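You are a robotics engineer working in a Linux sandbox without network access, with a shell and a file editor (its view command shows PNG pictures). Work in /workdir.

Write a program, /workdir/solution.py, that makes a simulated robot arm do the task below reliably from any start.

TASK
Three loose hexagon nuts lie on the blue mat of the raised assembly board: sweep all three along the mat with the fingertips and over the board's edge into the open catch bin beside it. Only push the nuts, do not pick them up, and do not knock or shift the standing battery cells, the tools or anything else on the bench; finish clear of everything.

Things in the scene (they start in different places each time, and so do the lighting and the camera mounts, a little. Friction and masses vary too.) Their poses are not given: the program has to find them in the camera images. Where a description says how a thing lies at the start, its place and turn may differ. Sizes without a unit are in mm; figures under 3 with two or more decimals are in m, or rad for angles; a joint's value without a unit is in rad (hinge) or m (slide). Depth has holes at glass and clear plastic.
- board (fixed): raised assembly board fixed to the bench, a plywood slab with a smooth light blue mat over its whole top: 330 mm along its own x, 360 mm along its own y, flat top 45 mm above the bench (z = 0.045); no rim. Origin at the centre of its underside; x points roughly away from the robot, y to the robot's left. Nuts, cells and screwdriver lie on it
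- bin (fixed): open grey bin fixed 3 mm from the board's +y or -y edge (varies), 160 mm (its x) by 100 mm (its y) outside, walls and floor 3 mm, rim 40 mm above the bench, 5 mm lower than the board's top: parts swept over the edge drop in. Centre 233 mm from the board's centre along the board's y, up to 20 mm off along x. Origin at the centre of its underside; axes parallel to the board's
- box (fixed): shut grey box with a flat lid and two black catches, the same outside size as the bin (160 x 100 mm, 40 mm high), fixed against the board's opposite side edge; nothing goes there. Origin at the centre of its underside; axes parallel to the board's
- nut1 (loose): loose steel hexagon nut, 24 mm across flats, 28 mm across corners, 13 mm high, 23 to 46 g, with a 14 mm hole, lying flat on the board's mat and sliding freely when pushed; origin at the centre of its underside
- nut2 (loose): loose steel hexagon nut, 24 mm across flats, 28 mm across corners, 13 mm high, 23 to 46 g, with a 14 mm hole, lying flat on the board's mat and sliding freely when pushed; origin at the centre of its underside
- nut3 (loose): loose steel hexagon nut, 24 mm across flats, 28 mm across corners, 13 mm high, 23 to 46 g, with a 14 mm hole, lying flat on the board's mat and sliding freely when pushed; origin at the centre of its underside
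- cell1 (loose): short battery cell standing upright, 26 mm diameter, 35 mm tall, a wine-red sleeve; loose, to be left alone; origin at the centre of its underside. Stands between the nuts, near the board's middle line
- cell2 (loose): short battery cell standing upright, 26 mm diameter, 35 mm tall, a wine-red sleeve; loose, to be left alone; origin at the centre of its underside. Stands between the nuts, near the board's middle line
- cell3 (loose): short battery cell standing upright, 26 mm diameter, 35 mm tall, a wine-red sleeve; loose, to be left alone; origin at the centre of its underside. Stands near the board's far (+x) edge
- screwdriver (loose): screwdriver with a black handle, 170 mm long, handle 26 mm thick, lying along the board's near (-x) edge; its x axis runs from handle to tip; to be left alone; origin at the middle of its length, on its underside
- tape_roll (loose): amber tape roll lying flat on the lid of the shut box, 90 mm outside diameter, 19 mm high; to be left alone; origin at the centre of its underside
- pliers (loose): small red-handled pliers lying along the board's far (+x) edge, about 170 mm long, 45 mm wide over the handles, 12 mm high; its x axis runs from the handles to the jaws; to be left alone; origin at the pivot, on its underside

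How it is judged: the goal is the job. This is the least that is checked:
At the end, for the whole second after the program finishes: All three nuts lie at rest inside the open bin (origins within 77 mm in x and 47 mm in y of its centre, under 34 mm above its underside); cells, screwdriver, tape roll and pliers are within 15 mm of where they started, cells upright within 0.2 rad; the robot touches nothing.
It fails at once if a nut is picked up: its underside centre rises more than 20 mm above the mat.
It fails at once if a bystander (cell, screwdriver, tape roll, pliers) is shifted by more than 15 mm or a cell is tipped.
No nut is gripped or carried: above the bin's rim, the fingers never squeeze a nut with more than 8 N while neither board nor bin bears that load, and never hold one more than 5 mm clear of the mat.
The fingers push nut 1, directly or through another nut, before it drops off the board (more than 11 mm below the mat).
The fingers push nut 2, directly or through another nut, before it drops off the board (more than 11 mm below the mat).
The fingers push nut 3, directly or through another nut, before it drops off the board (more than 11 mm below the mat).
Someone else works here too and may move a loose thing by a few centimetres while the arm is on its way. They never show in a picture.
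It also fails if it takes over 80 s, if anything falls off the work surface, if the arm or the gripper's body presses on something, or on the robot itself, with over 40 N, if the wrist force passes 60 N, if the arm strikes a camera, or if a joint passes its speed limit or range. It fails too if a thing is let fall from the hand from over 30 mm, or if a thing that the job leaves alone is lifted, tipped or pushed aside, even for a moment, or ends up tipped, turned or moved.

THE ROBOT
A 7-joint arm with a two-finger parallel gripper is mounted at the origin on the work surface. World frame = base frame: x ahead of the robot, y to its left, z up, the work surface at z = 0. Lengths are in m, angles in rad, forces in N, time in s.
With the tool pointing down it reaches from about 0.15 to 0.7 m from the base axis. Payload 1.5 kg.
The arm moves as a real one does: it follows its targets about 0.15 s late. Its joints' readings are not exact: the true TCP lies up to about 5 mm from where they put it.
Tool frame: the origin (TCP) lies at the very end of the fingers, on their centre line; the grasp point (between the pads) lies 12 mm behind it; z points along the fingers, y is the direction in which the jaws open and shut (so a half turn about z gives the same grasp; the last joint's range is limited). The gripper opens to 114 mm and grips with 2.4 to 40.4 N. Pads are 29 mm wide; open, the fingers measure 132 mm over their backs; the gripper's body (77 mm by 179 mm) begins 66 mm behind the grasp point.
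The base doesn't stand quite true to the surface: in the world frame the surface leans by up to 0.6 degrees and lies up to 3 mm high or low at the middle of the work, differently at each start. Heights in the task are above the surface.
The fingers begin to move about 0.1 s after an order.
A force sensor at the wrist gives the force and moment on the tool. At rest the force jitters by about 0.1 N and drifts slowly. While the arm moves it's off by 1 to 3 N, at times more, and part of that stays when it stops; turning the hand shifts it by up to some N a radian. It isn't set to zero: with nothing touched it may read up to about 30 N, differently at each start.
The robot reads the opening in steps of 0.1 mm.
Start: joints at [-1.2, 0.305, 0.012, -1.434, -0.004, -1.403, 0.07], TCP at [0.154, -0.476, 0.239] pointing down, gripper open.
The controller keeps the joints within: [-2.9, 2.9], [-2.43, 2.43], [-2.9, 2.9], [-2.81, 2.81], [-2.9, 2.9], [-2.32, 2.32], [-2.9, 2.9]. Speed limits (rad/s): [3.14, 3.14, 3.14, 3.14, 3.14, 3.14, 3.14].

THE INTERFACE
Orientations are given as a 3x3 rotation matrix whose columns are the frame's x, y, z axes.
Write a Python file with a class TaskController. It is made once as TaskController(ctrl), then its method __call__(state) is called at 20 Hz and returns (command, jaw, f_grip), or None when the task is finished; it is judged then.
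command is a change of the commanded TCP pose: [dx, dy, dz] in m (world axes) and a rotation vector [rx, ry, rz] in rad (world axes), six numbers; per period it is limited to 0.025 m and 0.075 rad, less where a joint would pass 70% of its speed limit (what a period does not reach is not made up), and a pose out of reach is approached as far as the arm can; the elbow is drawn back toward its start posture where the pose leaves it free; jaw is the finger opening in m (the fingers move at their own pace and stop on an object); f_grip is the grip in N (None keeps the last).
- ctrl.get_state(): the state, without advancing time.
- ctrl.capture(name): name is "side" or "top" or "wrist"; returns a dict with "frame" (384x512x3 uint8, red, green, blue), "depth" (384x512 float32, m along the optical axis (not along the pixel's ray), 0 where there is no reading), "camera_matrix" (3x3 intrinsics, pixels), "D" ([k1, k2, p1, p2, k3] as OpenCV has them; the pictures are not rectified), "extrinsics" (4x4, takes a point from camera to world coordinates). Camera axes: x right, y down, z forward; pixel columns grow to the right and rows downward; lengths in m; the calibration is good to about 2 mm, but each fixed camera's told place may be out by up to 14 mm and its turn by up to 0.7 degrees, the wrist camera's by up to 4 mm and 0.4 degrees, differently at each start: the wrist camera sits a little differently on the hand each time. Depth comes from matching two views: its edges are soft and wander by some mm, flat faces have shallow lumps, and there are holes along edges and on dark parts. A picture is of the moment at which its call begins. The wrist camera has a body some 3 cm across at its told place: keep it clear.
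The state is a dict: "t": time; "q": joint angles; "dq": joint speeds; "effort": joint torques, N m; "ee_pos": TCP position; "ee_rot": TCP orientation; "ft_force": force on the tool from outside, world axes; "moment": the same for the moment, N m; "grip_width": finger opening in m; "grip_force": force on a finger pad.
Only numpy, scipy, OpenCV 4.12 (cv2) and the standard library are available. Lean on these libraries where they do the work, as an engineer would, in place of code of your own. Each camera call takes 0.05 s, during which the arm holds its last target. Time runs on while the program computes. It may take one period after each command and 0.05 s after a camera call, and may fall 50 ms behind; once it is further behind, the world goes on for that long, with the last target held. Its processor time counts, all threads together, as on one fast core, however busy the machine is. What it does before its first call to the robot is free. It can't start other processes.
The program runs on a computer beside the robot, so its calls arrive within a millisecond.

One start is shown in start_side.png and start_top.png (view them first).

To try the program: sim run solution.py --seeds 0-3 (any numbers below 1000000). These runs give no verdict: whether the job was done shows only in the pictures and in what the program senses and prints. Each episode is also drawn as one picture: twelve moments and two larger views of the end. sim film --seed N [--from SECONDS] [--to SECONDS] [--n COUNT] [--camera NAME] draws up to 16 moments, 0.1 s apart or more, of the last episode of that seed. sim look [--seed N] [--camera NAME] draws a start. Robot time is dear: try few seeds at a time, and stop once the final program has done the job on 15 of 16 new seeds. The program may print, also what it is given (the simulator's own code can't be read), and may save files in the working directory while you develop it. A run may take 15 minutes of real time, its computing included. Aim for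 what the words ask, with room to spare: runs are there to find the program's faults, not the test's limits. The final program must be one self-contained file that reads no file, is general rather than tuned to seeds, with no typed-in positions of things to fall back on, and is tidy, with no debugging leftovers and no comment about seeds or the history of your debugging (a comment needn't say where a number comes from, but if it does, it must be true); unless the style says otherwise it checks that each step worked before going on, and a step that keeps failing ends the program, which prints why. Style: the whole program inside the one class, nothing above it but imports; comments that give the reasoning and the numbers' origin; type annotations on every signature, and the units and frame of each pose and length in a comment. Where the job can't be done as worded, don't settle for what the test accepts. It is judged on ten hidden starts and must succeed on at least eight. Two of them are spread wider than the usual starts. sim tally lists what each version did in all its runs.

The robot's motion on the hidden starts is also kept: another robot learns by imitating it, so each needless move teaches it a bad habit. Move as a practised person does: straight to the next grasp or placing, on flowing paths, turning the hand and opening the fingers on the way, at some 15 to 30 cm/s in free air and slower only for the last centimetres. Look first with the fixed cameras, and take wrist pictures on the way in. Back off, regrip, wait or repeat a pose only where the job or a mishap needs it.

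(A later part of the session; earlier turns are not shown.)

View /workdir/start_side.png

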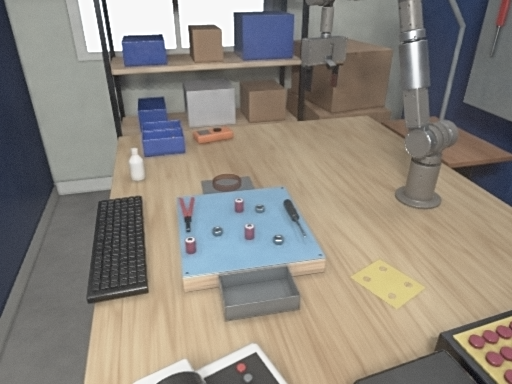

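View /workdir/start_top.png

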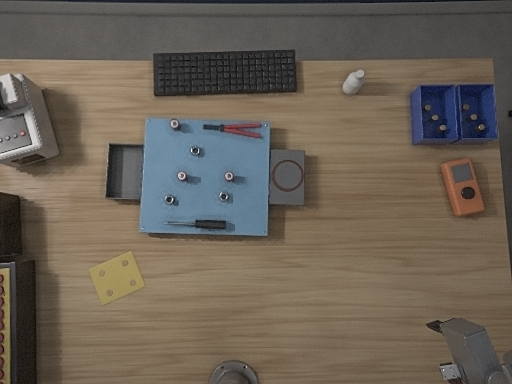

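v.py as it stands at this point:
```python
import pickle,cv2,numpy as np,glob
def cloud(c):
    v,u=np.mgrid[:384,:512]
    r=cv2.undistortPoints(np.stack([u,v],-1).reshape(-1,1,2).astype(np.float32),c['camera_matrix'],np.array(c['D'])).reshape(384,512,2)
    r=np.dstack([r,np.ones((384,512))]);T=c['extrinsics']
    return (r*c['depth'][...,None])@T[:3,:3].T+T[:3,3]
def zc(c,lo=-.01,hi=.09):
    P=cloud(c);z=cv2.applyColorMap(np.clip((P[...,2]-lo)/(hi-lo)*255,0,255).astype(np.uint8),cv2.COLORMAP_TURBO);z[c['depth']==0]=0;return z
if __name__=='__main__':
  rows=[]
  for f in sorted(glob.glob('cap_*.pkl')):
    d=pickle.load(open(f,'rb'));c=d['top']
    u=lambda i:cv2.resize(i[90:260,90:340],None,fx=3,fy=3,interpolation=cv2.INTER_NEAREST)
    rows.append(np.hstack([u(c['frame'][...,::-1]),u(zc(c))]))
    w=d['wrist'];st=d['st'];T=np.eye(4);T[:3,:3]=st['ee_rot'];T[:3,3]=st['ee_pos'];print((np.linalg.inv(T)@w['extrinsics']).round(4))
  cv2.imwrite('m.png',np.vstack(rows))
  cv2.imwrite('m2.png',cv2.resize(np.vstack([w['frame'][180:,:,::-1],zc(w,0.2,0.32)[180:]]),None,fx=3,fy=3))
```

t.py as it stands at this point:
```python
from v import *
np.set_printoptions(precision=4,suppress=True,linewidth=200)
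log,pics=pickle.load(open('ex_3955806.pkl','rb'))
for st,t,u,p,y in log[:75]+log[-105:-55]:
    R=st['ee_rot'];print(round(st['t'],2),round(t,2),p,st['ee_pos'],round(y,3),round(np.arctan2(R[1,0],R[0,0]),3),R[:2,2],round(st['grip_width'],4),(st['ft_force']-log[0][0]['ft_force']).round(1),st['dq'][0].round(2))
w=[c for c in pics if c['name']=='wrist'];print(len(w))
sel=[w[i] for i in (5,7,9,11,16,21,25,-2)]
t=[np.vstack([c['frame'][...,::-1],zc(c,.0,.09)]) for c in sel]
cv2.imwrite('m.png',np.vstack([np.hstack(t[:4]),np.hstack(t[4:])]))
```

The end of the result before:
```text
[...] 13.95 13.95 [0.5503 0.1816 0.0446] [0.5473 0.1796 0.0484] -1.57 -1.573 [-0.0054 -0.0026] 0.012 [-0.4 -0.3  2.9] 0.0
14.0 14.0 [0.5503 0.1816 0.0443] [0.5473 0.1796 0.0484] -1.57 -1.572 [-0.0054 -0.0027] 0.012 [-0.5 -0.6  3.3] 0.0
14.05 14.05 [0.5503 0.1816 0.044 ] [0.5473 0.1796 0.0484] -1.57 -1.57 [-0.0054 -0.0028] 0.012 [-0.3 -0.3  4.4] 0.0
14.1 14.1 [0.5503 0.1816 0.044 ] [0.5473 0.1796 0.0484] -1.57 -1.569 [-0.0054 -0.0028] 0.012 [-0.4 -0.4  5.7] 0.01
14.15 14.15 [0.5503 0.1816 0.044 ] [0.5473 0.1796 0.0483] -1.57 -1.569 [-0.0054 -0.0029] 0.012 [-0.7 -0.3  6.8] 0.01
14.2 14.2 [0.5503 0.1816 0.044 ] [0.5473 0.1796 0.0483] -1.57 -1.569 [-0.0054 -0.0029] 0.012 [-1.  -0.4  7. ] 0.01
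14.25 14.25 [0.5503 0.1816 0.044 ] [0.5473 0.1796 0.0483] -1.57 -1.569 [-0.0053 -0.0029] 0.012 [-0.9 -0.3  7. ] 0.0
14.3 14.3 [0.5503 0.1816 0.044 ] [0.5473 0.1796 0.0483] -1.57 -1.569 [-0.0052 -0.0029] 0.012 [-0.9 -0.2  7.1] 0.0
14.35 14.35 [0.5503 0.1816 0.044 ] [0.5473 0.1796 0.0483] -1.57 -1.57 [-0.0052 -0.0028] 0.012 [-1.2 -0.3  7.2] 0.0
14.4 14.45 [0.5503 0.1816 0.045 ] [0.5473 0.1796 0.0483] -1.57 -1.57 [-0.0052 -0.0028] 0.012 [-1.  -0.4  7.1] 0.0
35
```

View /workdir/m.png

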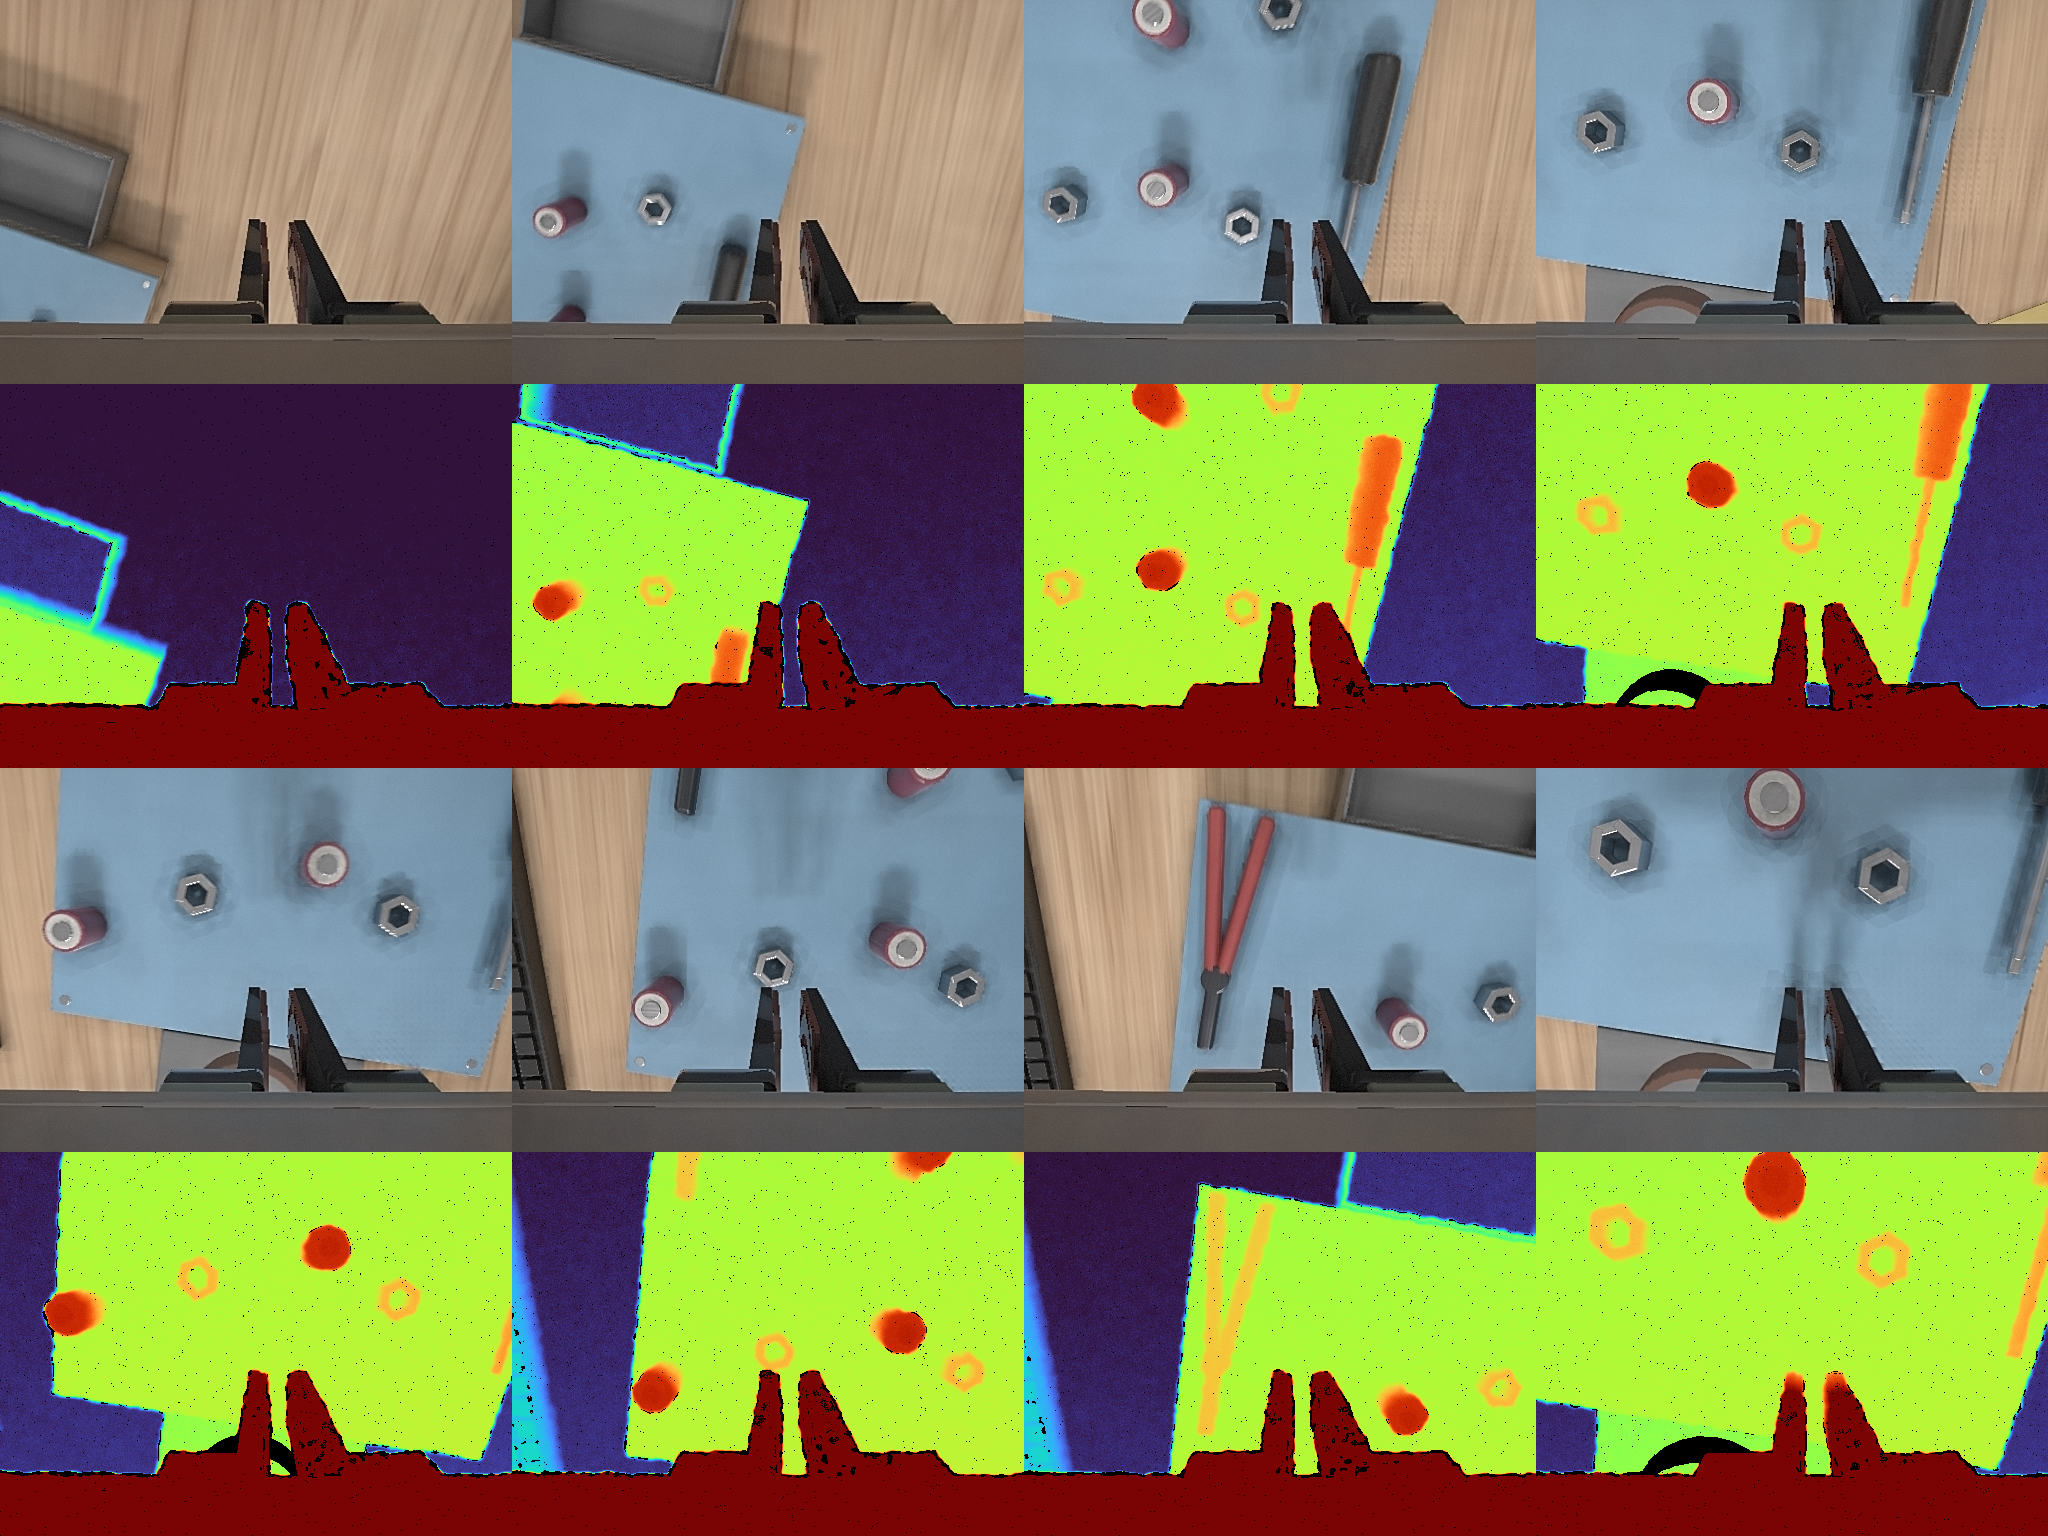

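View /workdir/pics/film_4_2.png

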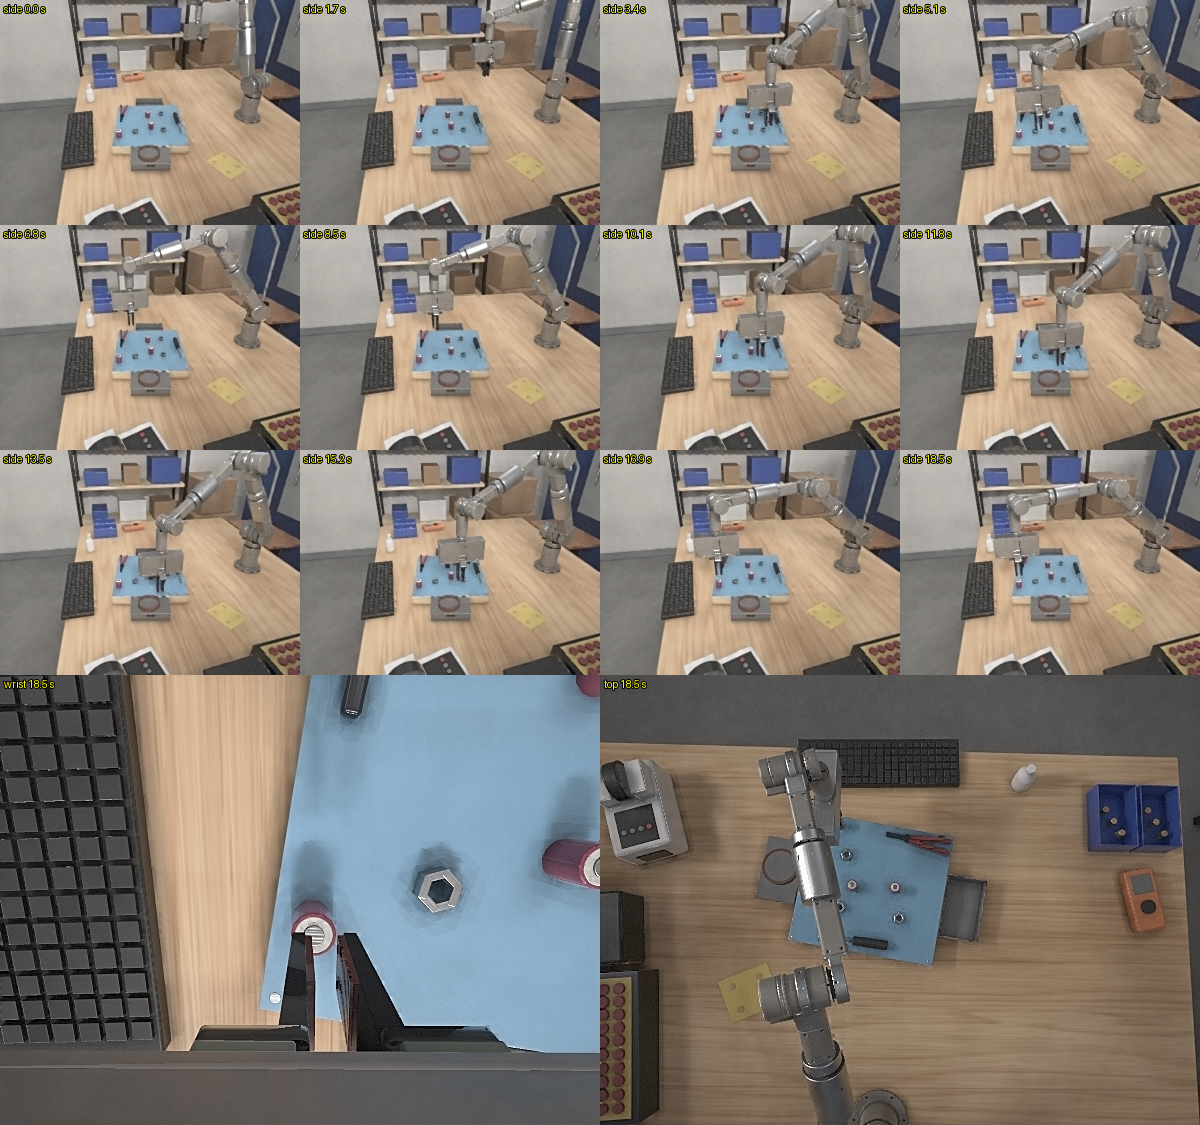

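```bash
cd /workdir; cat > t.py <<'E'
from v import *
from scipy.optimize import least_squares
from scipy.signal import lfilter
np.set_printoptions(precision=4,suppress=True,linewidth=200)
def edges(c):
    g=cv2.cvtColor(c['frame'],cv2.COLOR_RGB2GRAY).astype(float)
    out=[]
    for s in(-1,1):
        pts=[]
        for v in range(228,258):
            row=g[v,270::s]; i=np.argmax(row<.55*np.median(row[:60])); hi=np.median(row[i-7:i-3]);lo=np.median(row[i+2:i+5]);mid=(hi+lo)/2
            j=i-3+np.argmax(row[i-3:]<mid);u=j-1+(row[j-1]-mid)/(row[j-1]-row[j]);pts.append((270+s*u,v))
        out.append(cv2.undistortPoints(np.array(pts)[:,None],c['camera_matrix'],np.array(c['D']))[:,0])
    return out
for f in sorted(glob.glob('ex_*.pkl')):
  log,pics=pickle.load(open(f,'rb'))
  w=[c for c in pics if c['name']=='wrist']
  c=w[0];st=c['st'];R=st['ee_rot'].T@c['extrinsics'][:3,:3];t=st['ee_rot'].T@(c['extrinsics'][:3,3]-st['ee_pos'])
  e=[np.c_[x,np.ones(len(x))]@R.T for x in edges(c)];sl=[x[:,1]/x[:,2] for x in e]
  H=st['grip_width']/(sl[1].mean()-sl[0].mean());print('t',t,'H',H,'y',-H*(sl[0].mean()+sl[1].mean())/2,sl[0].std(),sl[1].std(),st['grip_width'])
  for c in w[6:]:
    P=cloud(c);im=c['frame'].astype(int);m=(im[...,2]-im[...,0]>20)&(c['depth']>0)&(abs(P[...,2]-.045)<.012);p=P[m];st=c['st']
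    if len(p)<2000: continue
    A=np.c_[p[:,:2]-st['ee_pos'][:2],np.ones(len(p))];k=np.ones(len(p),bool)
    for i in range(4): x=np.linalg.lstsq(A[k],p[k,2],rcond=None)[0];k=abs(A@x-p[:,2])<.0015
    print(round(st['t'],2),c['tag'],st['ee_pos'],x,'h',(st['ee_pos'][2]-x[2]).round(4),(A@x-p[:,2])[k].std().round(4),st['ee_rot'].T@(c['extrinsics'][:3,3]-st['ee_pos']))
  # lag
  tc=np.array([l[1] for l in log]);pc=np.array([l[3] for l in log]);tm=np.array([l[0]['t'] for l in log]);pm=np.array([l[0]['ee_pos'] for l in log])
  tt=np.arange(0,tm[-1],.005);T=np.ravel(np.c_[tc,tc+.04999]);Pc=np.stack([np.r_[pc[:1],pc[:-1]],pc],1).reshape(-1,3)
  def res(x):
    u=np.stack([np.interp(tt-x[0],T,Pc[:,i]) for i in range(3)],1)-pc[0];a=np.exp(-.005/x[1]);y=lfilter([1-a],[1,-a],u,axis=0)+pc[0]
    return (np.stack([np.interp(tm,tt,y[:,i]) for i in range(3)],1)+x[2:5]-pm)
  r=least_squares(lambda x:res(x).ravel(),[.1,.05,0,0,0]);print(r.x,res(r.x).std(0),abs(res(r.x)).max(0));print((res(r.x)[::8]*1000).round(1).T)
E
python3 t.py
```

```text
t [ 0.0657 -0.0103 -0.1639] H 0.16279373820203666 y -0.007716177931287561 0.00040547769516528813 0.000987549945737687 0.11422399999999999
1.9  [ 0.3538 -0.1772  0.1741] [-0.0073  0.0045  0.0499] h 0.1242 0.0006 [ 0.0657 -0.0103 -0.1639]
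2.2  [ 0.4065 -0.0933  0.1538] [-0.0069  0.0041  0.0492] h 0.1046 0.0006 [ 0.0657 -0.0103 -0.1639]
2.5  [ 0.4574 -0.0188  0.137 ] [-0.0073  0.0038  0.0487] h 0.0883 0.0006 [ 0.0657 -0.0103 -0.1639]
2.8  [0.498  0.0428 0.1235] [-0.0075  0.0039  0.0484] h 0.0751 0.0006 [ 0.0657 -0.0103 -0.1639]
3.1  [0.5232 0.0826 0.1147] [-0.0078  0.0038  0.0482] h 0.0665 0.0006 [ 0.0657 -0.0103 -0.1639]
3.65 still [0.5312 0.0912 0.1103] [-0.0078  0.0041  0.0481] h 0.0622 0.0006 [ 0.0657 -0.0103 -0.1639]
3.85  [0.5316 0.0958 0.1103] [-0.0079  0.004   0.048 ] h 0.0622 0.0006 [ 0.0657 -0.0103 -0.1639]
4.05  [0.5393 0.099  0.1104] [-0.0078  0.0042  0.048 ] h 0.0624 0.0006 [ 0.0657 -0.0103 -0.1639]
4.25  [0.5602 0.0956 0.1103] [-0.0078  0.0042  0.0479] h 0.0624 0.0006 [ 0.0657 -0.0103 -0.1639]
4.45  [0.5899 0.0939 0.1102] [-0.0079  0.0045  0.0477] h 0.0625 0.0006 [ 0.0657 -0.0103 -0.1639]
4.65  [0.6213 0.0939 0.1101] [-0.0079  0.0049  0.0475] h 0.0626 0.0006 [ 0.0657 -0.0103 -0.1639]
4.85  [0.6476 0.0924 0.1098] [-0.0079  0.0051  0.0474] h 0.0624 0.0006 [ 0.0657 -0.0103 -0.1639]
5.1  [0.6622 0.0936 0.1098] [-0.0079  0.0054  0.0473] h 0.0625 0.0006 [ 0.0658 -0.0103 -0.1639]
5.3  [0.662 0.096 0.11 ] [-0.008   0.0054  0.0473] h 0.0627 0.0006 [ 0.0657 -0.0103 -0.1639]
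5.5  [0.6636 0.0767 0.1089] [-0.0079  0.0054  0.0472] h 0.0616 0.0006 [ 0.0657 -0.0103 -0.1639]
5.7  [0.6616 0.0458 0.1081] [-0.0076  0.0057  0.0473] h 0.0608 0.0006 [ 0.0657 -0.0103 -0.1639]
5.9  [0.6622 0.0119 0.1096] [-0.0074  0.0058  0.0473] h 0.0624 0.0006 [ 0.0657 -0.0103 -0.1639]
6.1  [ 0.6612 -0.0308  0.1097] [-0.0071  0.0058  0.0473] h 0.0624 0.0006 [ 0.0657 -0.0103 -0.1639]
6.3  [ 0.6616 -0.0717  0.1131] [-0.0068  0.006   0.0474] h 0.0657 0.0006 [ 0.0657 -0.0103 -0.1639]
6.5  [ 0.6615 -0.1105  0.1131] [-0.0066  0.0064  0.0474] h 0.0657 0.0006 [ 0.0657 -0.0103 -0.1639]
6.7  [ 0.6611 -0.1509  0.1123] [-0.0062  0.0069  0.0474] h 0.0649 0.0006 [ 0.0657 -0.0103 -0.1639]
6.9  [ 0.6626 -0.1803  0.1108] [-0.006   0.0069  0.0474] h 0.0634 0.0006 [ 0.0657 -0.0103 -0.1639]
7.1  [ 0.6629 -0.2031  0.1103] [-0.0059  0.0072  0.0474] h 0.0628 0.0006 [ 0.0657 -0.0103 -0.1639]
7.65 still [ 0.6622 -0.2155  0.1103] [-0.0055  0.007   0.0475] h 0.0628 0.0006 [ 0.0657 -0.0103 -0.1639]
9.95  [0.5727 0.1196 0.1098] [-0.0081  0.0048  0.0477] h 0.0621 0.0006 [ 0.0657 -0.0103 -0.1639]
10.2  [0.5721 0.1194 0.1012] [-0.0081  0.0049  0.0477] h 0.0536 0.0006 [ 0.0658 -0.0103 -0.1639]
10.45  [0.5727 0.1203 0.0782] [-0.0081  0.0049  0.0475] h 0.0307 0.0006 [ 0.0657 -0.0103 -0.1639]
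11.05 low [0.5723 0.1204 0.0623] [-0.0081  0.0051  0.0474] h 0.0149 0.0006 [ 0.0657 -0.0103 -0.1639]
14.35 touch [0.5725 0.1204 0.0468] [-0.0082  0.0049  0.0472] h -0.0004 0.0006 [ 0.0657 -0.0103 -0.1639]
[ 0.1066  0.0369 -0.0023  0.0001  0.0005] [0.0011 0.0016 0.0014] [0.0049 0.0056 0.0054]
[[-2.3 -1.2 -1.3  1.9  0.   1.8  3.   0.2 -0.6 -0.6 -0.9 -0.1  1.2  1.  -0.4  0.1  0.2 -0.7 -1.  -0.7 -0.1 -0.   0.3  0.1 -0.2 -0.1 -0.  -0.  -0.  -0.  -0.1 -0.1  4.9  0.1 -0.9 -0.6 -0.2 -1.2 -0.5]
 [ 0.1 -0.9 -0.9  0.1  1.   3.5 -1.7  0.4 -3.6 -0.1  2.6 -0.7  5.3  3.2 -0.7  0.5 -0.5 -1.5 -1.8 -4.2 -1.3  0.9  0.  -0.1 -0.2 -0.1 -0.1 -0.1 -0.1 -0.1 -0.1 -0.1  1.3 -0.3 -0.4 -0.2 -0.1  0.   1.8]
 [ 0.5 -0.3 -1.1 -0.5 -3.  -1.7 -1.6 -0.   0.1  0.5  0.9  3.   0.8 -2.2  0.4  0.2  3.9  1.9  1.3  1.1  0.6 -1.7  0.1  0.3  0.2  0.3  0.3  0.3  0.3  0.3 -0.3 -2.   5.4  2.7 -2.7 -1.4 -1.4 -1.  -0.1]]
t [ 0.0657 -0.0103 -0.1639] H 0.16396476073578917 y -0.011187911183587631 0.00041173728399131724 0.0005279671816283955 0.11422399999999999
1.9  [ 0.3393 -0.1471  0.1743] [-0.001   0.0094  0.0451] h 0.1292 0.0006 [ 0.0657 -0.0103 -0.1639]
2.2  [ 0.3884 -0.0552  0.1545] [-0.0016  0.009   0.0458] h 0.1087 0.0006 [ 0.0657 -0.0103 -0.1639]
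2.5  [0.4369 0.0278 0.138 ] [-0.0018  0.0088  0.0464] h 0.0915 0.0006 [ 0.0657 -0.0103 -0.1639]
2.8  [0.4751 0.0961 0.1247] [-0.0022  0.009   0.0471] h 0.0776 0.0006 [ 0.0657 -0.0103 -0.1639]
3.1  [0.4991 0.1385 0.1161] [-0.0023  0.009   0.0474] h 0.0687 0.0006 [ 0.0657 -0.0103 -0.1639]
3.65 still [0.5074 0.1523 0.112 ] [-0.0023  0.0092  0.0475] h 0.0645 0.0006 [ 0.0657 -0.0103 -0.1639]
3.85  [0.5067 0.1571 0.1121] [-0.0025  0.0091  0.0476] h 0.0645 0.0006 [ 0.0657 -0.0103 -0.1639]
4.05  [0.5128 0.1541 0.1121] [-0.0026  0.0093  0.0476] h 0.0645 0.0006 [ 0.0657 -0.0103 -0.1639]
4.25  [0.534  0.154  0.1121] [-0.0026  0.0096  0.0477] h 0.0644 0.0006 [ 0.0658 -0.0103 -0.1639]
4.45  [0.5639 0.1552 0.112 ] [-0.0026  0.0099  0.0478] h 0.0642 0.0006 [ 0.0657 -0.0103 -0.1639]
4.65  [0.5955 0.1552 0.1118] [-0.0026  0.0101  0.0479] h 0.0639 0.0006 [ 0.0658 -0.0103 -0.1639]
4.85  [0.6204 0.1556 0.1116] [-0.0027  0.0104  0.048 ] h 0.0636 0.0006 [ 0.0657 -0.0103 -0.1639]
5.1  [0.6367 0.1531 0.1116] [-0.0027  0.0107  0.048 ] h 0.0636 0.0006 [ 0.0657 -0.0103 -0.1639]
5.3  [0.6367 0.1527 0.1118] [-0.0028  0.0106  0.048 ] h 0.0637 0.0006 [ 0.0657 -0.0103 -0.1639]
5.5  [0.6374 0.1363 0.1094] [-0.0026  0.0108  0.0479] h 0.0615 0.0006 [ 0.0657 -0.0103 -0.1639]
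5.7  [0.6374 0.1063 0.1107] [-0.0025  0.0109  0.0477] h 0.063 0.0006 [ 0.0657 -0.0103 -0.1639]
5.9  [0.6375 0.0709 0.1118] [-0.0022  0.0111  0.0474] h 0.0644 0.0006 [ 0.0657 -0.0103 -0.1639]
6.1  [0.6377 0.03   0.112 ] [-0.0019  0.0111  0.0471] h 0.0649 0.0006 [ 0.0657 -0.0103 -0.1639]
6.3  [ 0.6372 -0.0107  0.112 ] [-0.0015  0.0113  0.0468] h 0.0652 0.0006 [ 0.0657 -0.0103 -0.1639]
6.5  [ 0.6355 -0.0545  0.1139] [-0.0012  0.0119  0.0465] h 0.0673 0.0006 [ 0.0658 -0.0103 -0.1639]
6.7  [ 0.6345 -0.0909  0.1148] [-0.0008  0.0124  0.0463] h 0.0685 0.0006 [ 0.0657 -0.0103 -0.1639]
6.9  [ 0.6365 -0.1203  0.1138] [-0.0006  0.0126  0.0461] h 0.0678 0.0006 [ 0.0657 -0.0103 -0.1639]
7.1  [ 0.6367 -0.1457  0.1125] [-0.0005  0.0128  0.0459] h 0.0666 0.0006 [ 0.0657 -0.0103 -0.1639]
7.65 still [ 0.6377 -0.1536  0.112 ] [-0.0003  0.0131  0.0458] h 0.0662 0.0006 [ 0.0657 -0.0103 -0.1639]
9.95  [0.5464 0.1799 0.1122] [-0.003   0.01    0.0478] h 0.0645 0.0006 [ 0.0657 -0.0103 -0.1639]
10.2  [0.5485 0.1797 0.1024] [-0.003   0.0102  0.0477] h 0.0546 0.0006 [ 0.0657 -0.0103 -0.1639]
10.45  [0.5478 0.1797 0.0794] [-0.003   0.0102  0.0476] h 0.0319 0.0006 [ 0.0657 -0.0103 -0.1639]
11.05 low [0.5472 0.1796 0.0641] [-0.0029  0.0104  0.0475] h 0.0166 0.0006 [ 0.0657 -0.0103 -0.1639]
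14.4 touch [0.5473 0.1796 0.0483] [-0.003   0.0105  0.0473] h 0.001 0.0006 [ 0.0657 -0.0103 -0.1639]
[ 0.1057  0.0385 -0.0032 -0.0021  0.0023] [0.0012 0.0017 0.0013] [0.0054 0.0061 0.0055]
[[-3.2  1.3 -1.4  1.5  0.9  1.6  3.1  0.2 -0.5  0.3 -0.3 -0.6 -0.6  2.1  0.1 -0.5  0.8 -0.4 -0.6 -0.   0.2 -2.2 -0.3 -0.1 -0.2 -0.3 -0.2 -0.2 -0.2 -0.2 -0.2 -0.2  4.9  0.  -0.5 -0.6 -1.3 -1.2 -0.2]
 [-2.1 -1.7 -1.1 -1.2  1.6  4.4  0.8  1.8 -0.6 -0.7  0.6 -0.9  3.9  4.5  1.  -1.2  3.4 -2.  -2.7 -3.3 -0.8 -0.3 -0.1 -0.1 -0.1 -0.1 -0.1 -0.1 -0.1 -0.1 -0.1 -0.   1.6  0.1 -0.1  0.3  0.1  1.3 -1.1]
 [ 2.3  0.8 -0.7  0.2 -2.6 -1.1 -1.1 -0.1  0.1  0.4  0.8  2.4  0.3 -2.8  0.2  0.3  3.2  0.6  0.2  0.   0.1 -1.5  0.2  0.2  0.2  0.2  0.3  0.3  0.3  0.3 -0.1 -2.   4.9  3.  -2.8 -1.5 -1.4 -1.  -0.2]]
```

```bash
cd /workdir; cat > t2.py <<'E'
from v import *
np.set_printoptions(precision=4,suppress=True,linewidth=200)
log,pics=pickle.load(open('ex_3893049.pkl','rb'))
for st,t,u,p,y in log:
  if 5<t<11.2:
    R=st['ee_rot'];print(round(st['t'],2),(p*1000).round(1),(st['ee_pos']*1000).round(1),round(np.arctan2(R[1,0],R[0,0]),3),R[:2,2],st['dq'].round(2))
E
python3 t2.py
```

```text
5.05 [664.7  93.3 110. ] [661.5  92.7 109.6] -1.576 [-0.0012  0.0033] [ 0.03  0.07 -0.01  0.14  0.   -0.09 -0.03]
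5.1 [664.7  87.9 110. ] [662.2  93.6 109.8] -1.574 [-0.002   0.0034] [ 0.03  0.04  0.    0.08  0.01 -0.05 -0.03]
5.2 [664.7  84.1 110. ] [662.5  95.4 110.1] -1.57 [-0.0029  0.0036] [ 0.04  0.   -0.04  0.02  0.04 -0.01 -0.05]
5.25 [664.7  79.4 110. ] [662.3  96.  110.1] -1.566 [-0.0031  0.0035] [ 0.02 -0.01 -0.01 -0.    0.02 -0.01 -0.09]
5.3 [664.7  68.1 110. ] [662.  96. 110.] -1.563 [-0.0039  0.0062] [-0.03  0.01 -0.05 -0.   -0.01  0.01 -0.11]
5.4 [664.7  61.6 110. ] [662.8  86.9 110. ] -1.566 [-0.0042  0.0022] [-0.1   0.01 -0.07 -0.    0.05 -0.   -0.12]
5.45 [664.7  54.4 110. ] [663.   82.6 109.8] -1.567 [-0.0047  0.0035] [-0.14 -0.   -0.04 -0.03  0.06  0.04 -0.17]
5.5 [664.7  38.6 110. ] [663.6  76.7 108.9] -1.567 [-0.0042  0.0041] [-0.18  0.   -0.07 -0.06  0.04  0.09 -0.2 ]
5.6 [664.7  30.  110. ] [662.5  61.1 107.6] -1.572 [-0.0093  0.0016] [-0.2  -0.03 -0.05 -0.05  0.05 -0.03 -0.19]
5.65 [664.7  21.  110. ] [661.8  53.4 107.7] -1.573 [-0.0109  0.0013] [-0.2  -0.04 -0.06 -0.06  0.05  0.01 -0.26]
5.7 [664.7   2.  110. ] [661.6  45.8 108.1] -1.572 [-0.0108  0.0013] [-0.2  -0.04 -0.06 -0.05  0.04  0.03 -0.28]
5.8 [664.7  -7.9 110. ] [662.   28.9 109. ] -1.573 [-0.0083  0.0013] [-0.24 -0.03 -0.05 -0.02  0.07  0.03 -0.24]
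5.85 [664.7 -18.  110. ] [662.2  20.4 109.4] -1.573 [-0.0073  0.0018] [-0.23 -0.02 -0.06 -0.02  0.02  0.02 -0.32]
5.9 [664.7 -38.8 110. ] [662.2  11.9 109.6] -1.571 [-0.007   0.0035] [-0.28 -0.01 -0.03 -0.    0.08  0.01 -0.34]
6.0 [664.7 -49.3 110. ] [662.2  -9.5 109.7] -1.574 [-0.0063  0.0021] [-0.3   0.   -0.04 -0.    0.04  0.   -0.26]
6.05 [664.7 -59.8 110. ] [661.7 -20.1 109.7] -1.576 [-0.0065  0.0019] [-0.3  -0.   -0.05  0.    0.03 -0.   -0.35]
6.1 [664.7 -80.9 110. ] [661.2 -30.8 109.7] -1.575 [-0.0067  0.0019] [-0.3   0.   -0.05  0.01  0.03 -0.02 -0.36]
6.2 [664.7 -91.3 110. ] [660.2 -52.4 111.3] -1.577 [-0.0062  0.0005] [-0.24  0.01 -0.12  0.07 -0.01 -0.01 -0.27]
6.25 [ 664.7 -101.6  110. ] [660.4 -62.1 112.5] -1.577 [-0.0046  0.0003] [-0.33  0.03  0.09  0.12  0.03 -0.04 -0.34]
6.3 [ 664.7 -121.7  110. ] [661.6 -71.7 113.1] -1.573 [-0.0011  0.0008] [-0.26  0.06 -0.04  0.12 -0.04 -0.01 -0.36]
6.4 [ 664.7 -131.3  110. ] [662.5 -91.1 113.4] -1.573 [0.002 0.001] [-0.27  0.07 -0.02  0.13  0.02 -0.07 -0.27]
6.45 [ 664.7 -140.7  110. ] [ 662.1 -100.8  113.4] -1.572 [-0.      0.0012] [-0.27  0.1  -0.02  0.17 -0.   -0.13 -0.34]
6.5 [ 664.7 -158.2  110. ] [ 661.5 -110.5  113.1] -1.57 [-0.0028  0.0015] [-0.28  0.1  -0.    0.18 -0.01 -0.13 -0.33]
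6.6 [ 664.7 -166.4  110. ] [ 661.7 -131.1  112.7] -1.574 [-0.0017  0.0019] [-0.29  0.09 -0.01  0.17  0.02 -0.05 -0.24]
6.65 [ 664.7 -174.1  110. ] [ 661.4 -141.7  112.7] -1.575 [-0.0025  0.001 ] [-0.26  0.12 -0.02  0.22 -0.02 -0.13 -0.3 ]
6.7 [ 664.7 -187.8  110. ] [ 661.1 -150.9  112.3] -1.576 [-0.004   0.0023] [-0.25  0.13 -0.01  0.22 -0.01 -0.1  -0.29]
6.8 [ 664.7 -193.8  110. ] [ 662.1 -168.1  111.3] -1.577 [-0.0017  0.0005] [-0.17  0.1  -0.02  0.17 -0.03 -0.04 -0.18]
6.85 [ 664.7 -199.1  110. ] [ 662.4 -173.8  111.1] -1.575 [-0.002  0.003] [-0.16  0.12 -0.    0.21  0.1  -0.11 -0.27]
6.9 [ 664.7 -207.6  110. ] [ 662.6 -180.3  110.8] -1.572 [-0.0033  0.0019] [-0.16  0.12  0.01  0.2  -0.01 -0.1  -0.23]
7.0 [ 664.7 -210.7  110. ] [ 663.1 -192.5  110.2] -1.573 [-0.0018  0.0026] [-0.17  0.08  0.    0.14  0.02 -0.04 -0.14]
7.05 [ 664.7 -213.   110. ] [ 662.9 -198.7  110.3] -1.573 [-0.002   0.0009] [-0.14  0.08  0.    0.16 -0.02 -0.09 -0.16]
7.1 [ 664.7 -214.8  110. ] [ 662.9 -203.1  110.3] -1.573 [-0.0021  0.0022] [-0.1   0.08 -0.    0.14 -0.02 -0.07 -0.14]
7.2 [ 664.7 -214.8  110. ] [ 662.8 -209.9  110.1] -1.573 [-0.0029  0.0021] [-0.06  0.04 -0.01  0.08  0.   -0.04 -0.07]
7.25 [ 664.7 -214.8  110. ] [ 662.7 -211.7  110.1] -1.573 [-0.0033  0.0025] [-0.03  0.03 -0.01  0.06  0.01 -0.03 -0.06]
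7.3 [ 664.7 -214.8  110. ] [ 662.7 -212.9  110.1] -1.572 [-0.0034  0.0023] [-0.02  0.02 -0.01  0.04 -0.   -0.02 -0.04]
7.35 [ 664.7 -214.8  110. ] [ 662.6 -213.8  110.2] -1.572 [-0.0037  0.0019] [-0.    0.01 -0.01  0.03  0.   -0.01 -0.02]
7.4 [ 664.7 -214.8  110. ] [ 662.7 -214.1  110.2] -1.572 [-0.0038  0.0018] [ 0.    0.01 -0.02  0.02  0.02 -0.01 -0.02]
7.45 [ 664.7 -214.8  110. ] [ 662.7 -214.2  110.2] -1.572 [-0.0038  0.0023] [ 0.    0.   -0.02  0.01  0.02 -0.   -0.02]
7.5 [ 664.7 -214.8  110. ] [ 662.6 -214.5  110.2] -1.572 [-0.0039  0.0024] [-0.    0.   -0.02  0.01  0.02 -0.01 -0.01]
7.55 [ 664.7 -214.8  110. ] [ 662.4 -214.9  110.3] -1.572 [-0.004   0.0023] [-0.    0.   -0.02  0.01  0.02 -0.   -0.01]
7.6 [ 664.7 -214.8  110. ] [ 662.3 -215.2  110.3] -1.573 [-0.0041  0.0022] [ 0.    0.   -0.02  0.    0.01 -0.   -0.01]
7.65 [ 664.5 -214.2  110. ] [ 662.2 -215.5  110.3] -1.573 [-0.0041  0.0023] [ 0.    0.   -0.02  0.    0.01 -0.   -0.01]
7.8 [ 664.  -212.4  110. ] [ 662.2 -215.4  110.3] -1.573 [-0.0042  0.0024] [ 0.01  0.   -0.01 -0.    0.01  0.   -0.  ]
7.85 [ 663.2 -209.5  110. ] [ 662.2 -215.2  110.3] -1.573 [-0.0043  0.0023] [ 0.02  0.   -0.02 -0.    0.01 -0.   -0.  ]
7.9 [ 662.2 -205.5  110. ] [ 662.3 -214.8  110.3] -1.573 [-0.0044  0.0022] [ 0.03 -0.   -0.02  0.    0.02  0.    0.  ]
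7.95 [ 660.8 -200.4  110. ] [ 662.6 -214.   109.9] -1.573 [-0.0038  0.0018] [ 0.05 -0.   -0.03 -0.07  0.02  0.08  0.05]
8.0 [ 659.2 -194.5  110. ] [ 662.4 -211.9  108.2] -1.574 [-0.0042  0.0022] [ 0.07 -0.04 -0.04 -0.18  0.05  0.06  0.07]
8.05 [ 657.4 -187.7  110. ] [ 660.5 -208.2  106.9] -1.574 [-0.0081  0.0036] [ 0.11 -0.1  -0.04 -0.23  0.04  0.09  0.09]
8.1 [ 655.3 -180.   110. ] [ 659.4 -203.6  106.6] -1.573 [-0.0084  0.0038] [ 0.13 -0.15 -0.05 -0.28  0.05  0.16  0.12]
8.15 [ 653.1 -171.6  110. ] [ 658.2 -198.2  107. ] -1.573 [-0.0074  0.0035] [ 0.16 -0.19 -0.05 -0.32  0.06  0.14  0.14]
8.2 [ 650.6 -162.5  110. ] [ 656.5 -191.8  107.6] -1.573 [-0.0072  0.0034] [ 0.18 -0.2  -0.06 -0.35  0.06  0.17  0.16]
8.25 [ 648.  -152.8  110. ] [ 654.9 -184.8  108. ] -1.572 [-0.0064  0.0032] [ 0.2  -0.21 -0.06 -0.38  0.06  0.18  0.18]
8.3 [ 645.2 -142.5  110. ] [ 652.9 -176.9  108.2] -1.572 [-0.0063  0.0031] [ 0.23 -0.22 -0.06 -0.4   0.07  0.19  0.21]
8.35 [ 642.3 -131.7  110. ] [ 650.7 -168.3  108.4] -1.572 [-0.0061  0.0031] [ 0.25 -0.23 -0.06 -0.42  0.07  0.2   0.23]
8.4 [ 639.3 -120.5  110. ] [ 648.3 -159.   108.5] -1.572 [-0.0061  0.0031] [ 0.27 -0.23 -0.06 -0.43  0.07  0.2   0.25]
8.45 [ 636.2 -108.8  110. ] [ 645.8 -149.2  108.6] -1.572 [-0.0059  0.003 ] [ 0.29 -0.24 -0.06 -0.44  0.07  0.2   0.27]
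8.5 [633.  -96.9 110. ] [ 643.1 -138.8  108.7] -1.572 [-0.0059  0.003 ] [ 0.31 -0.24 -0.06 -0.44  0.06  0.21  0.29]
8.55 [629.7 -84.7 110. ] [ 640.2 -127.9  108.7] -1.571 [-0.0058  0.003 ] [ 0.33 -0.24 -0.06 -0.44  0.06  0.2   0.3 ]
8.6 [626.4 -72.4 110. ] [ 637.2 -116.5  108.8] -1.571 [-0.0057  0.003 ] [ 0.35 -0.24 -0.05 -0.43  0.06  0.2   0.32]
8.65 [623.1 -59.9 110. ] [ 634.2 -104.8  108.9] -1.571 [-0.0057  0.0031] [ 0.36 -0.24 -0.05 -0.42  0.06  0.19  0.34]
8.7 [619.7 -47.3 110. ] [631.  -92.8 109. ] -1.571 [-0.0056  0.0031] [ 0.37 -0.23 -0.05 -0.41  0.05  0.19  0.35]
8.75 [616.3 -34.8 110. ] [627.8 -80.6 109. ] -1.571 [-0.0055  0.0031] [ 0.38 -0.22 -0.04 -0.39  0.05  0.18  0.36]
8.8 [613.  -22.3 110. ] [624.5 -68.2 109.1] -1.571 [-0.0055  0.0031] [ 0.39 -0.21 -0.04 -0.38  0.05  0.17  0.37]
8.85 [609.6  -9.9 110. ] [621.2 -55.7 109.1] -1.571 [-0.0055  0.0032] [ 0.4  -0.2  -0.04 -0.36  0.04  0.16  0.38]
8.9 [606.4   2.2 110. ] [617.8 -43.2 109.2] -1.571 [-0.0054  0.0032] [ 0.4  -0.19 -0.03 -0.33  0.04  0.15  0.39]
8.95 [603.2  14.2 110. ] [614.5 -30.6 109.2] -1.571 [-0.0054  0.0032] [ 0.41 -0.18 -0.03 -0.31  0.03  0.14  0.39]
9.0 [600.   25.8 110. ] [611.1 -18.1 109.3] -1.57 [-0.0053  0.0031] [ 0.41 -0.17 -0.02 -0.28  0.03  0.13  0.4 ]
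9.05 [597.  37. 110.] [607.8  -5.6 109.3] -1.57 [-0.0053  0.0031] [ 0.41 -0.15 -0.02 -0.26  0.02  0.11  0.4 ]
9.1 [594.1  47.8 110. ] [604.5   6.9 109.3] -1.569 [-0.0053  0.0031] [ 0.42 -0.14 -0.02 -0.24  0.02  0.1   0.39]
9.15 [591.4  58.1 110. ] [601.3  19.3 109.4] -1.568 [-0.0052  0.0031] [ 0.42 -0.12 -0.01 -0.21  0.02  0.09  0.39]
9.2 [588.8  67.8 110. ] [598.1  31.8 109.4] -1.566 [-0.0052  0.0031] [ 0.4  -0.11  0.02 -0.19  0.01  0.08  0.38]
9.25 [586.3  76.9 110. ] [595.   43.8 109.4] -1.565 [-0.0053  0.0043] [ 0.37 -0.1  -0.   -0.17 -0.03  0.06  0.37]
9.3 [584.   85.3 110. ] [592.   53.9 109.4] -1.565 [-0.0053  0.0034] [ 0.35 -0.09 -0.01 -0.14 -0.    0.06  0.36]
9.35 [582.  93. 110.] [589.2  63.8 109.4] -1.566 [-0.0055  0.0033] [ 0.34 -0.07 -0.   -0.12  0.01  0.05  0.34]
9.4 [580.2  99.8 110. ] [586.4  73.4 109.4] -1.565 [-0.0058  0.0034] [ 0.32 -0.06  0.   -0.1   0.01  0.04  0.32]
9.45 [578.6 105.8 110. ] [583.9  82.3 109.4] -1.565 [-0.006   0.0034] [ 0.3  -0.05 -0.   -0.09  0.01  0.04  0.3 ]
9.5 [577.2 110.8 110. ] [581.6  90.5 109.4] -1.565 [-0.0059  0.0036] [ 0.27 -0.05 -0.   -0.08  0.01  0.03  0.27]
9.55 [576.1 114.8 110. ] [579.5  97.5 109.5] -1.566 [-0.0058  0.0034] [ 0.23 -0.04 -0.01 -0.06  0.    0.03  0.24]
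9.6 [575.3 117.7 110. ] [577.7 103.4 109.6] -1.567 [-0.0055  0.0031] [ 0.2  -0.03 -0.01 -0.05  0.    0.02  0.21]
9.65 [574.9 119.5 110. ] [576.2 108.5 109.8] -1.568 [-0.0053  0.0029] [ 0.17 -0.03 -0.01 -0.04  0.    0.02  0.18]
9.7 [574.7 120.2 110. ] [574.9 112.6 109.9] -1.569 [-0.0051  0.0029] [ 0.14 -0.02 -0.01 -0.03  0.01  0.01  0.14]
9.75 [574.7 120.2 110. ] [573.9 115.9 110. ] -1.569 [-0.0049  0.0028] [ 0.11 -0.01 -0.01 -0.02  0.01  0.01  0.1 ]
9.8 [574.7 120.2 109.5] [573.3 118.1 110.1] -1.57 [-0.0047  0.0028] [ 0.07 -0.01 -0.02 -0.01  0.01  0.01  0.07]
9.85 [574.7 120.2 107.9] [572.9 119.2 110.1] -1.571 [-0.0046  0.0026] [ 0.04 -0.01 -0.02 -0.01  0.01  0.01  0.04]
9.9 [574.7 120.2 105.6] [572.7 119.6 110.1] -1.572 [-0.0043  0.0023] [ 0.03 -0.   -0.03 -0.01  0.01  0.02  0.02]
9.95 [574.7 120.2  98.9] [572.7 119.6 109.8] -1.572 [-0.0037  0.0021] [ 0.02  0.   -0.03 -0.02  0.01  0.04  0.01]
10.05 [574.7 120.2  94.8] [572.7 119.5 108.8] -1.573 [-0.0021  0.0023] [ 0.01 -0.   -0.02 -0.04  0.01  0.06  0.  ]
10.1 [574.7 120.2  90.5] [572.7 119.5 107.8] -1.574 [-0.0008  0.0025] [ 0.02  0.02 -0.02 -0.07  0.    0.1   0.  ]
10.15 [574.7 120.2  86. ] [572.4 119.4 105.3] -1.574 [-0.001   0.0022] [ 0.02  0.06 -0.03 -0.1   0.01  0.14  0.  ]
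10.2 [574.7 120.2  77.2] [572.1 119.4 101.2] -1.574 [-0.0021  0.0022] [ 0.02  0.09 -0.03 -0.11  0.01  0.2   0.  ]
10.3 [574.7 120.2  73.1] [572.  119.8  92.5] -1.574 [-0.0033  0.0024] [ 0.02  0.08 -0.02 -0.08  0.    0.14  0.  ]
10.35 [574.7 120.2  69.5] [572.4 119.9  88.4] -1.574 [-0.0025  0.0024] [ 0.02  0.11 -0.03 -0.1  -0.    0.24  0.  ]
10.4 [574.7 120.2  66.4] [572.9 120.2  83.2] -1.574 [-0.0016  0.0029] [ 0.02  0.12 -0.03 -0.11  0.01  0.23 -0.  ]
10.45 [574.7 120.2  62.5] [572.7 120.3  78.2] -1.573 [-0.0025  0.0029] [ 0.02  0.11 -0.03 -0.1   0.01  0.18 -0.01]
10.55 [574.7 120.2  62. ] [572.  120.2  70.4] -1.573 [-0.0054  0.0023] [ 0.01  0.06 -0.02 -0.06  0.    0.09 -0.01]
10.6 [574.7 120.2  62. ] [571.8 120.2  67.8] -1.573 [-0.006   0.0019] [ 0.01  0.06 -0.02 -0.05  0.01  0.13 -0.  ]
10.65 [574.7 120.2  62. ] [572.1 120.2  65.5] -1.573 [-0.0053  0.0021] [ 0.01  0.05 -0.02 -0.04  0.01  0.09 -0.01]
10.7 [574.7 120.2  62. ] [572.  120.3  63.9] -1.573 [-0.0055  0.0022] [ 0.01  0.03 -0.02 -0.02  0.01  0.04 -0.01]
10.75 [574.7 120.2  62. ] [572.  120.3  63.1] -1.572 [-0.0056  0.0021] [ 0.01  0.02 -0.02 -0.01  0.01  0.03 -0.01]
10.8 [574.7 120.2  62. ] [572.2 120.3  62.7] -1.572 [-0.005   0.0022] [ 0.01  0.01 -0.02 -0.    0.01  0.02 -0.01]
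10.85 [574.7 120.2  62. ] [572.3 120.3  62.5] -1.572 [-0.0047  0.0023] [ 0.01  0.   -0.02 -0.    0.01  0.01 -0.01]
10.9 [574.7 120.2  62. ] [572.4 120.4  62.5] -1.572 [-0.0045  0.0023] [ 0.01  0.   -0.02 -0.    0.01  0.01 -0.01]
10.95 [574.7 120.2  62. ] [572.3 120.4  62.4] -1.572 [-0.0045  0.0024] [ 0.01  0.   -0.02  0.    0.01  0.   -0.01]
11.0 [574.7 120.2  62. ] [572.3 120.4  62.3] -1.572 [-0.0045  0.0024] [ 0.01  0.   -0.02 -0.    0.01  0.   -0.01]
11.05 [574.7 120.2  61.7] [572.3 120.4  62.3] -1.572 [-0.0046  0.0023] [ 0.01  0.   -0.01 -0.    0.01  0.   -0.01]
11.15 [574.7 120.2  61.4] [572.2 120.3  62.1] -1.572 [-0.0048  0.0023] [ 0.01  0.   -0.01  0.    0.01  0.   -0.  ]
```

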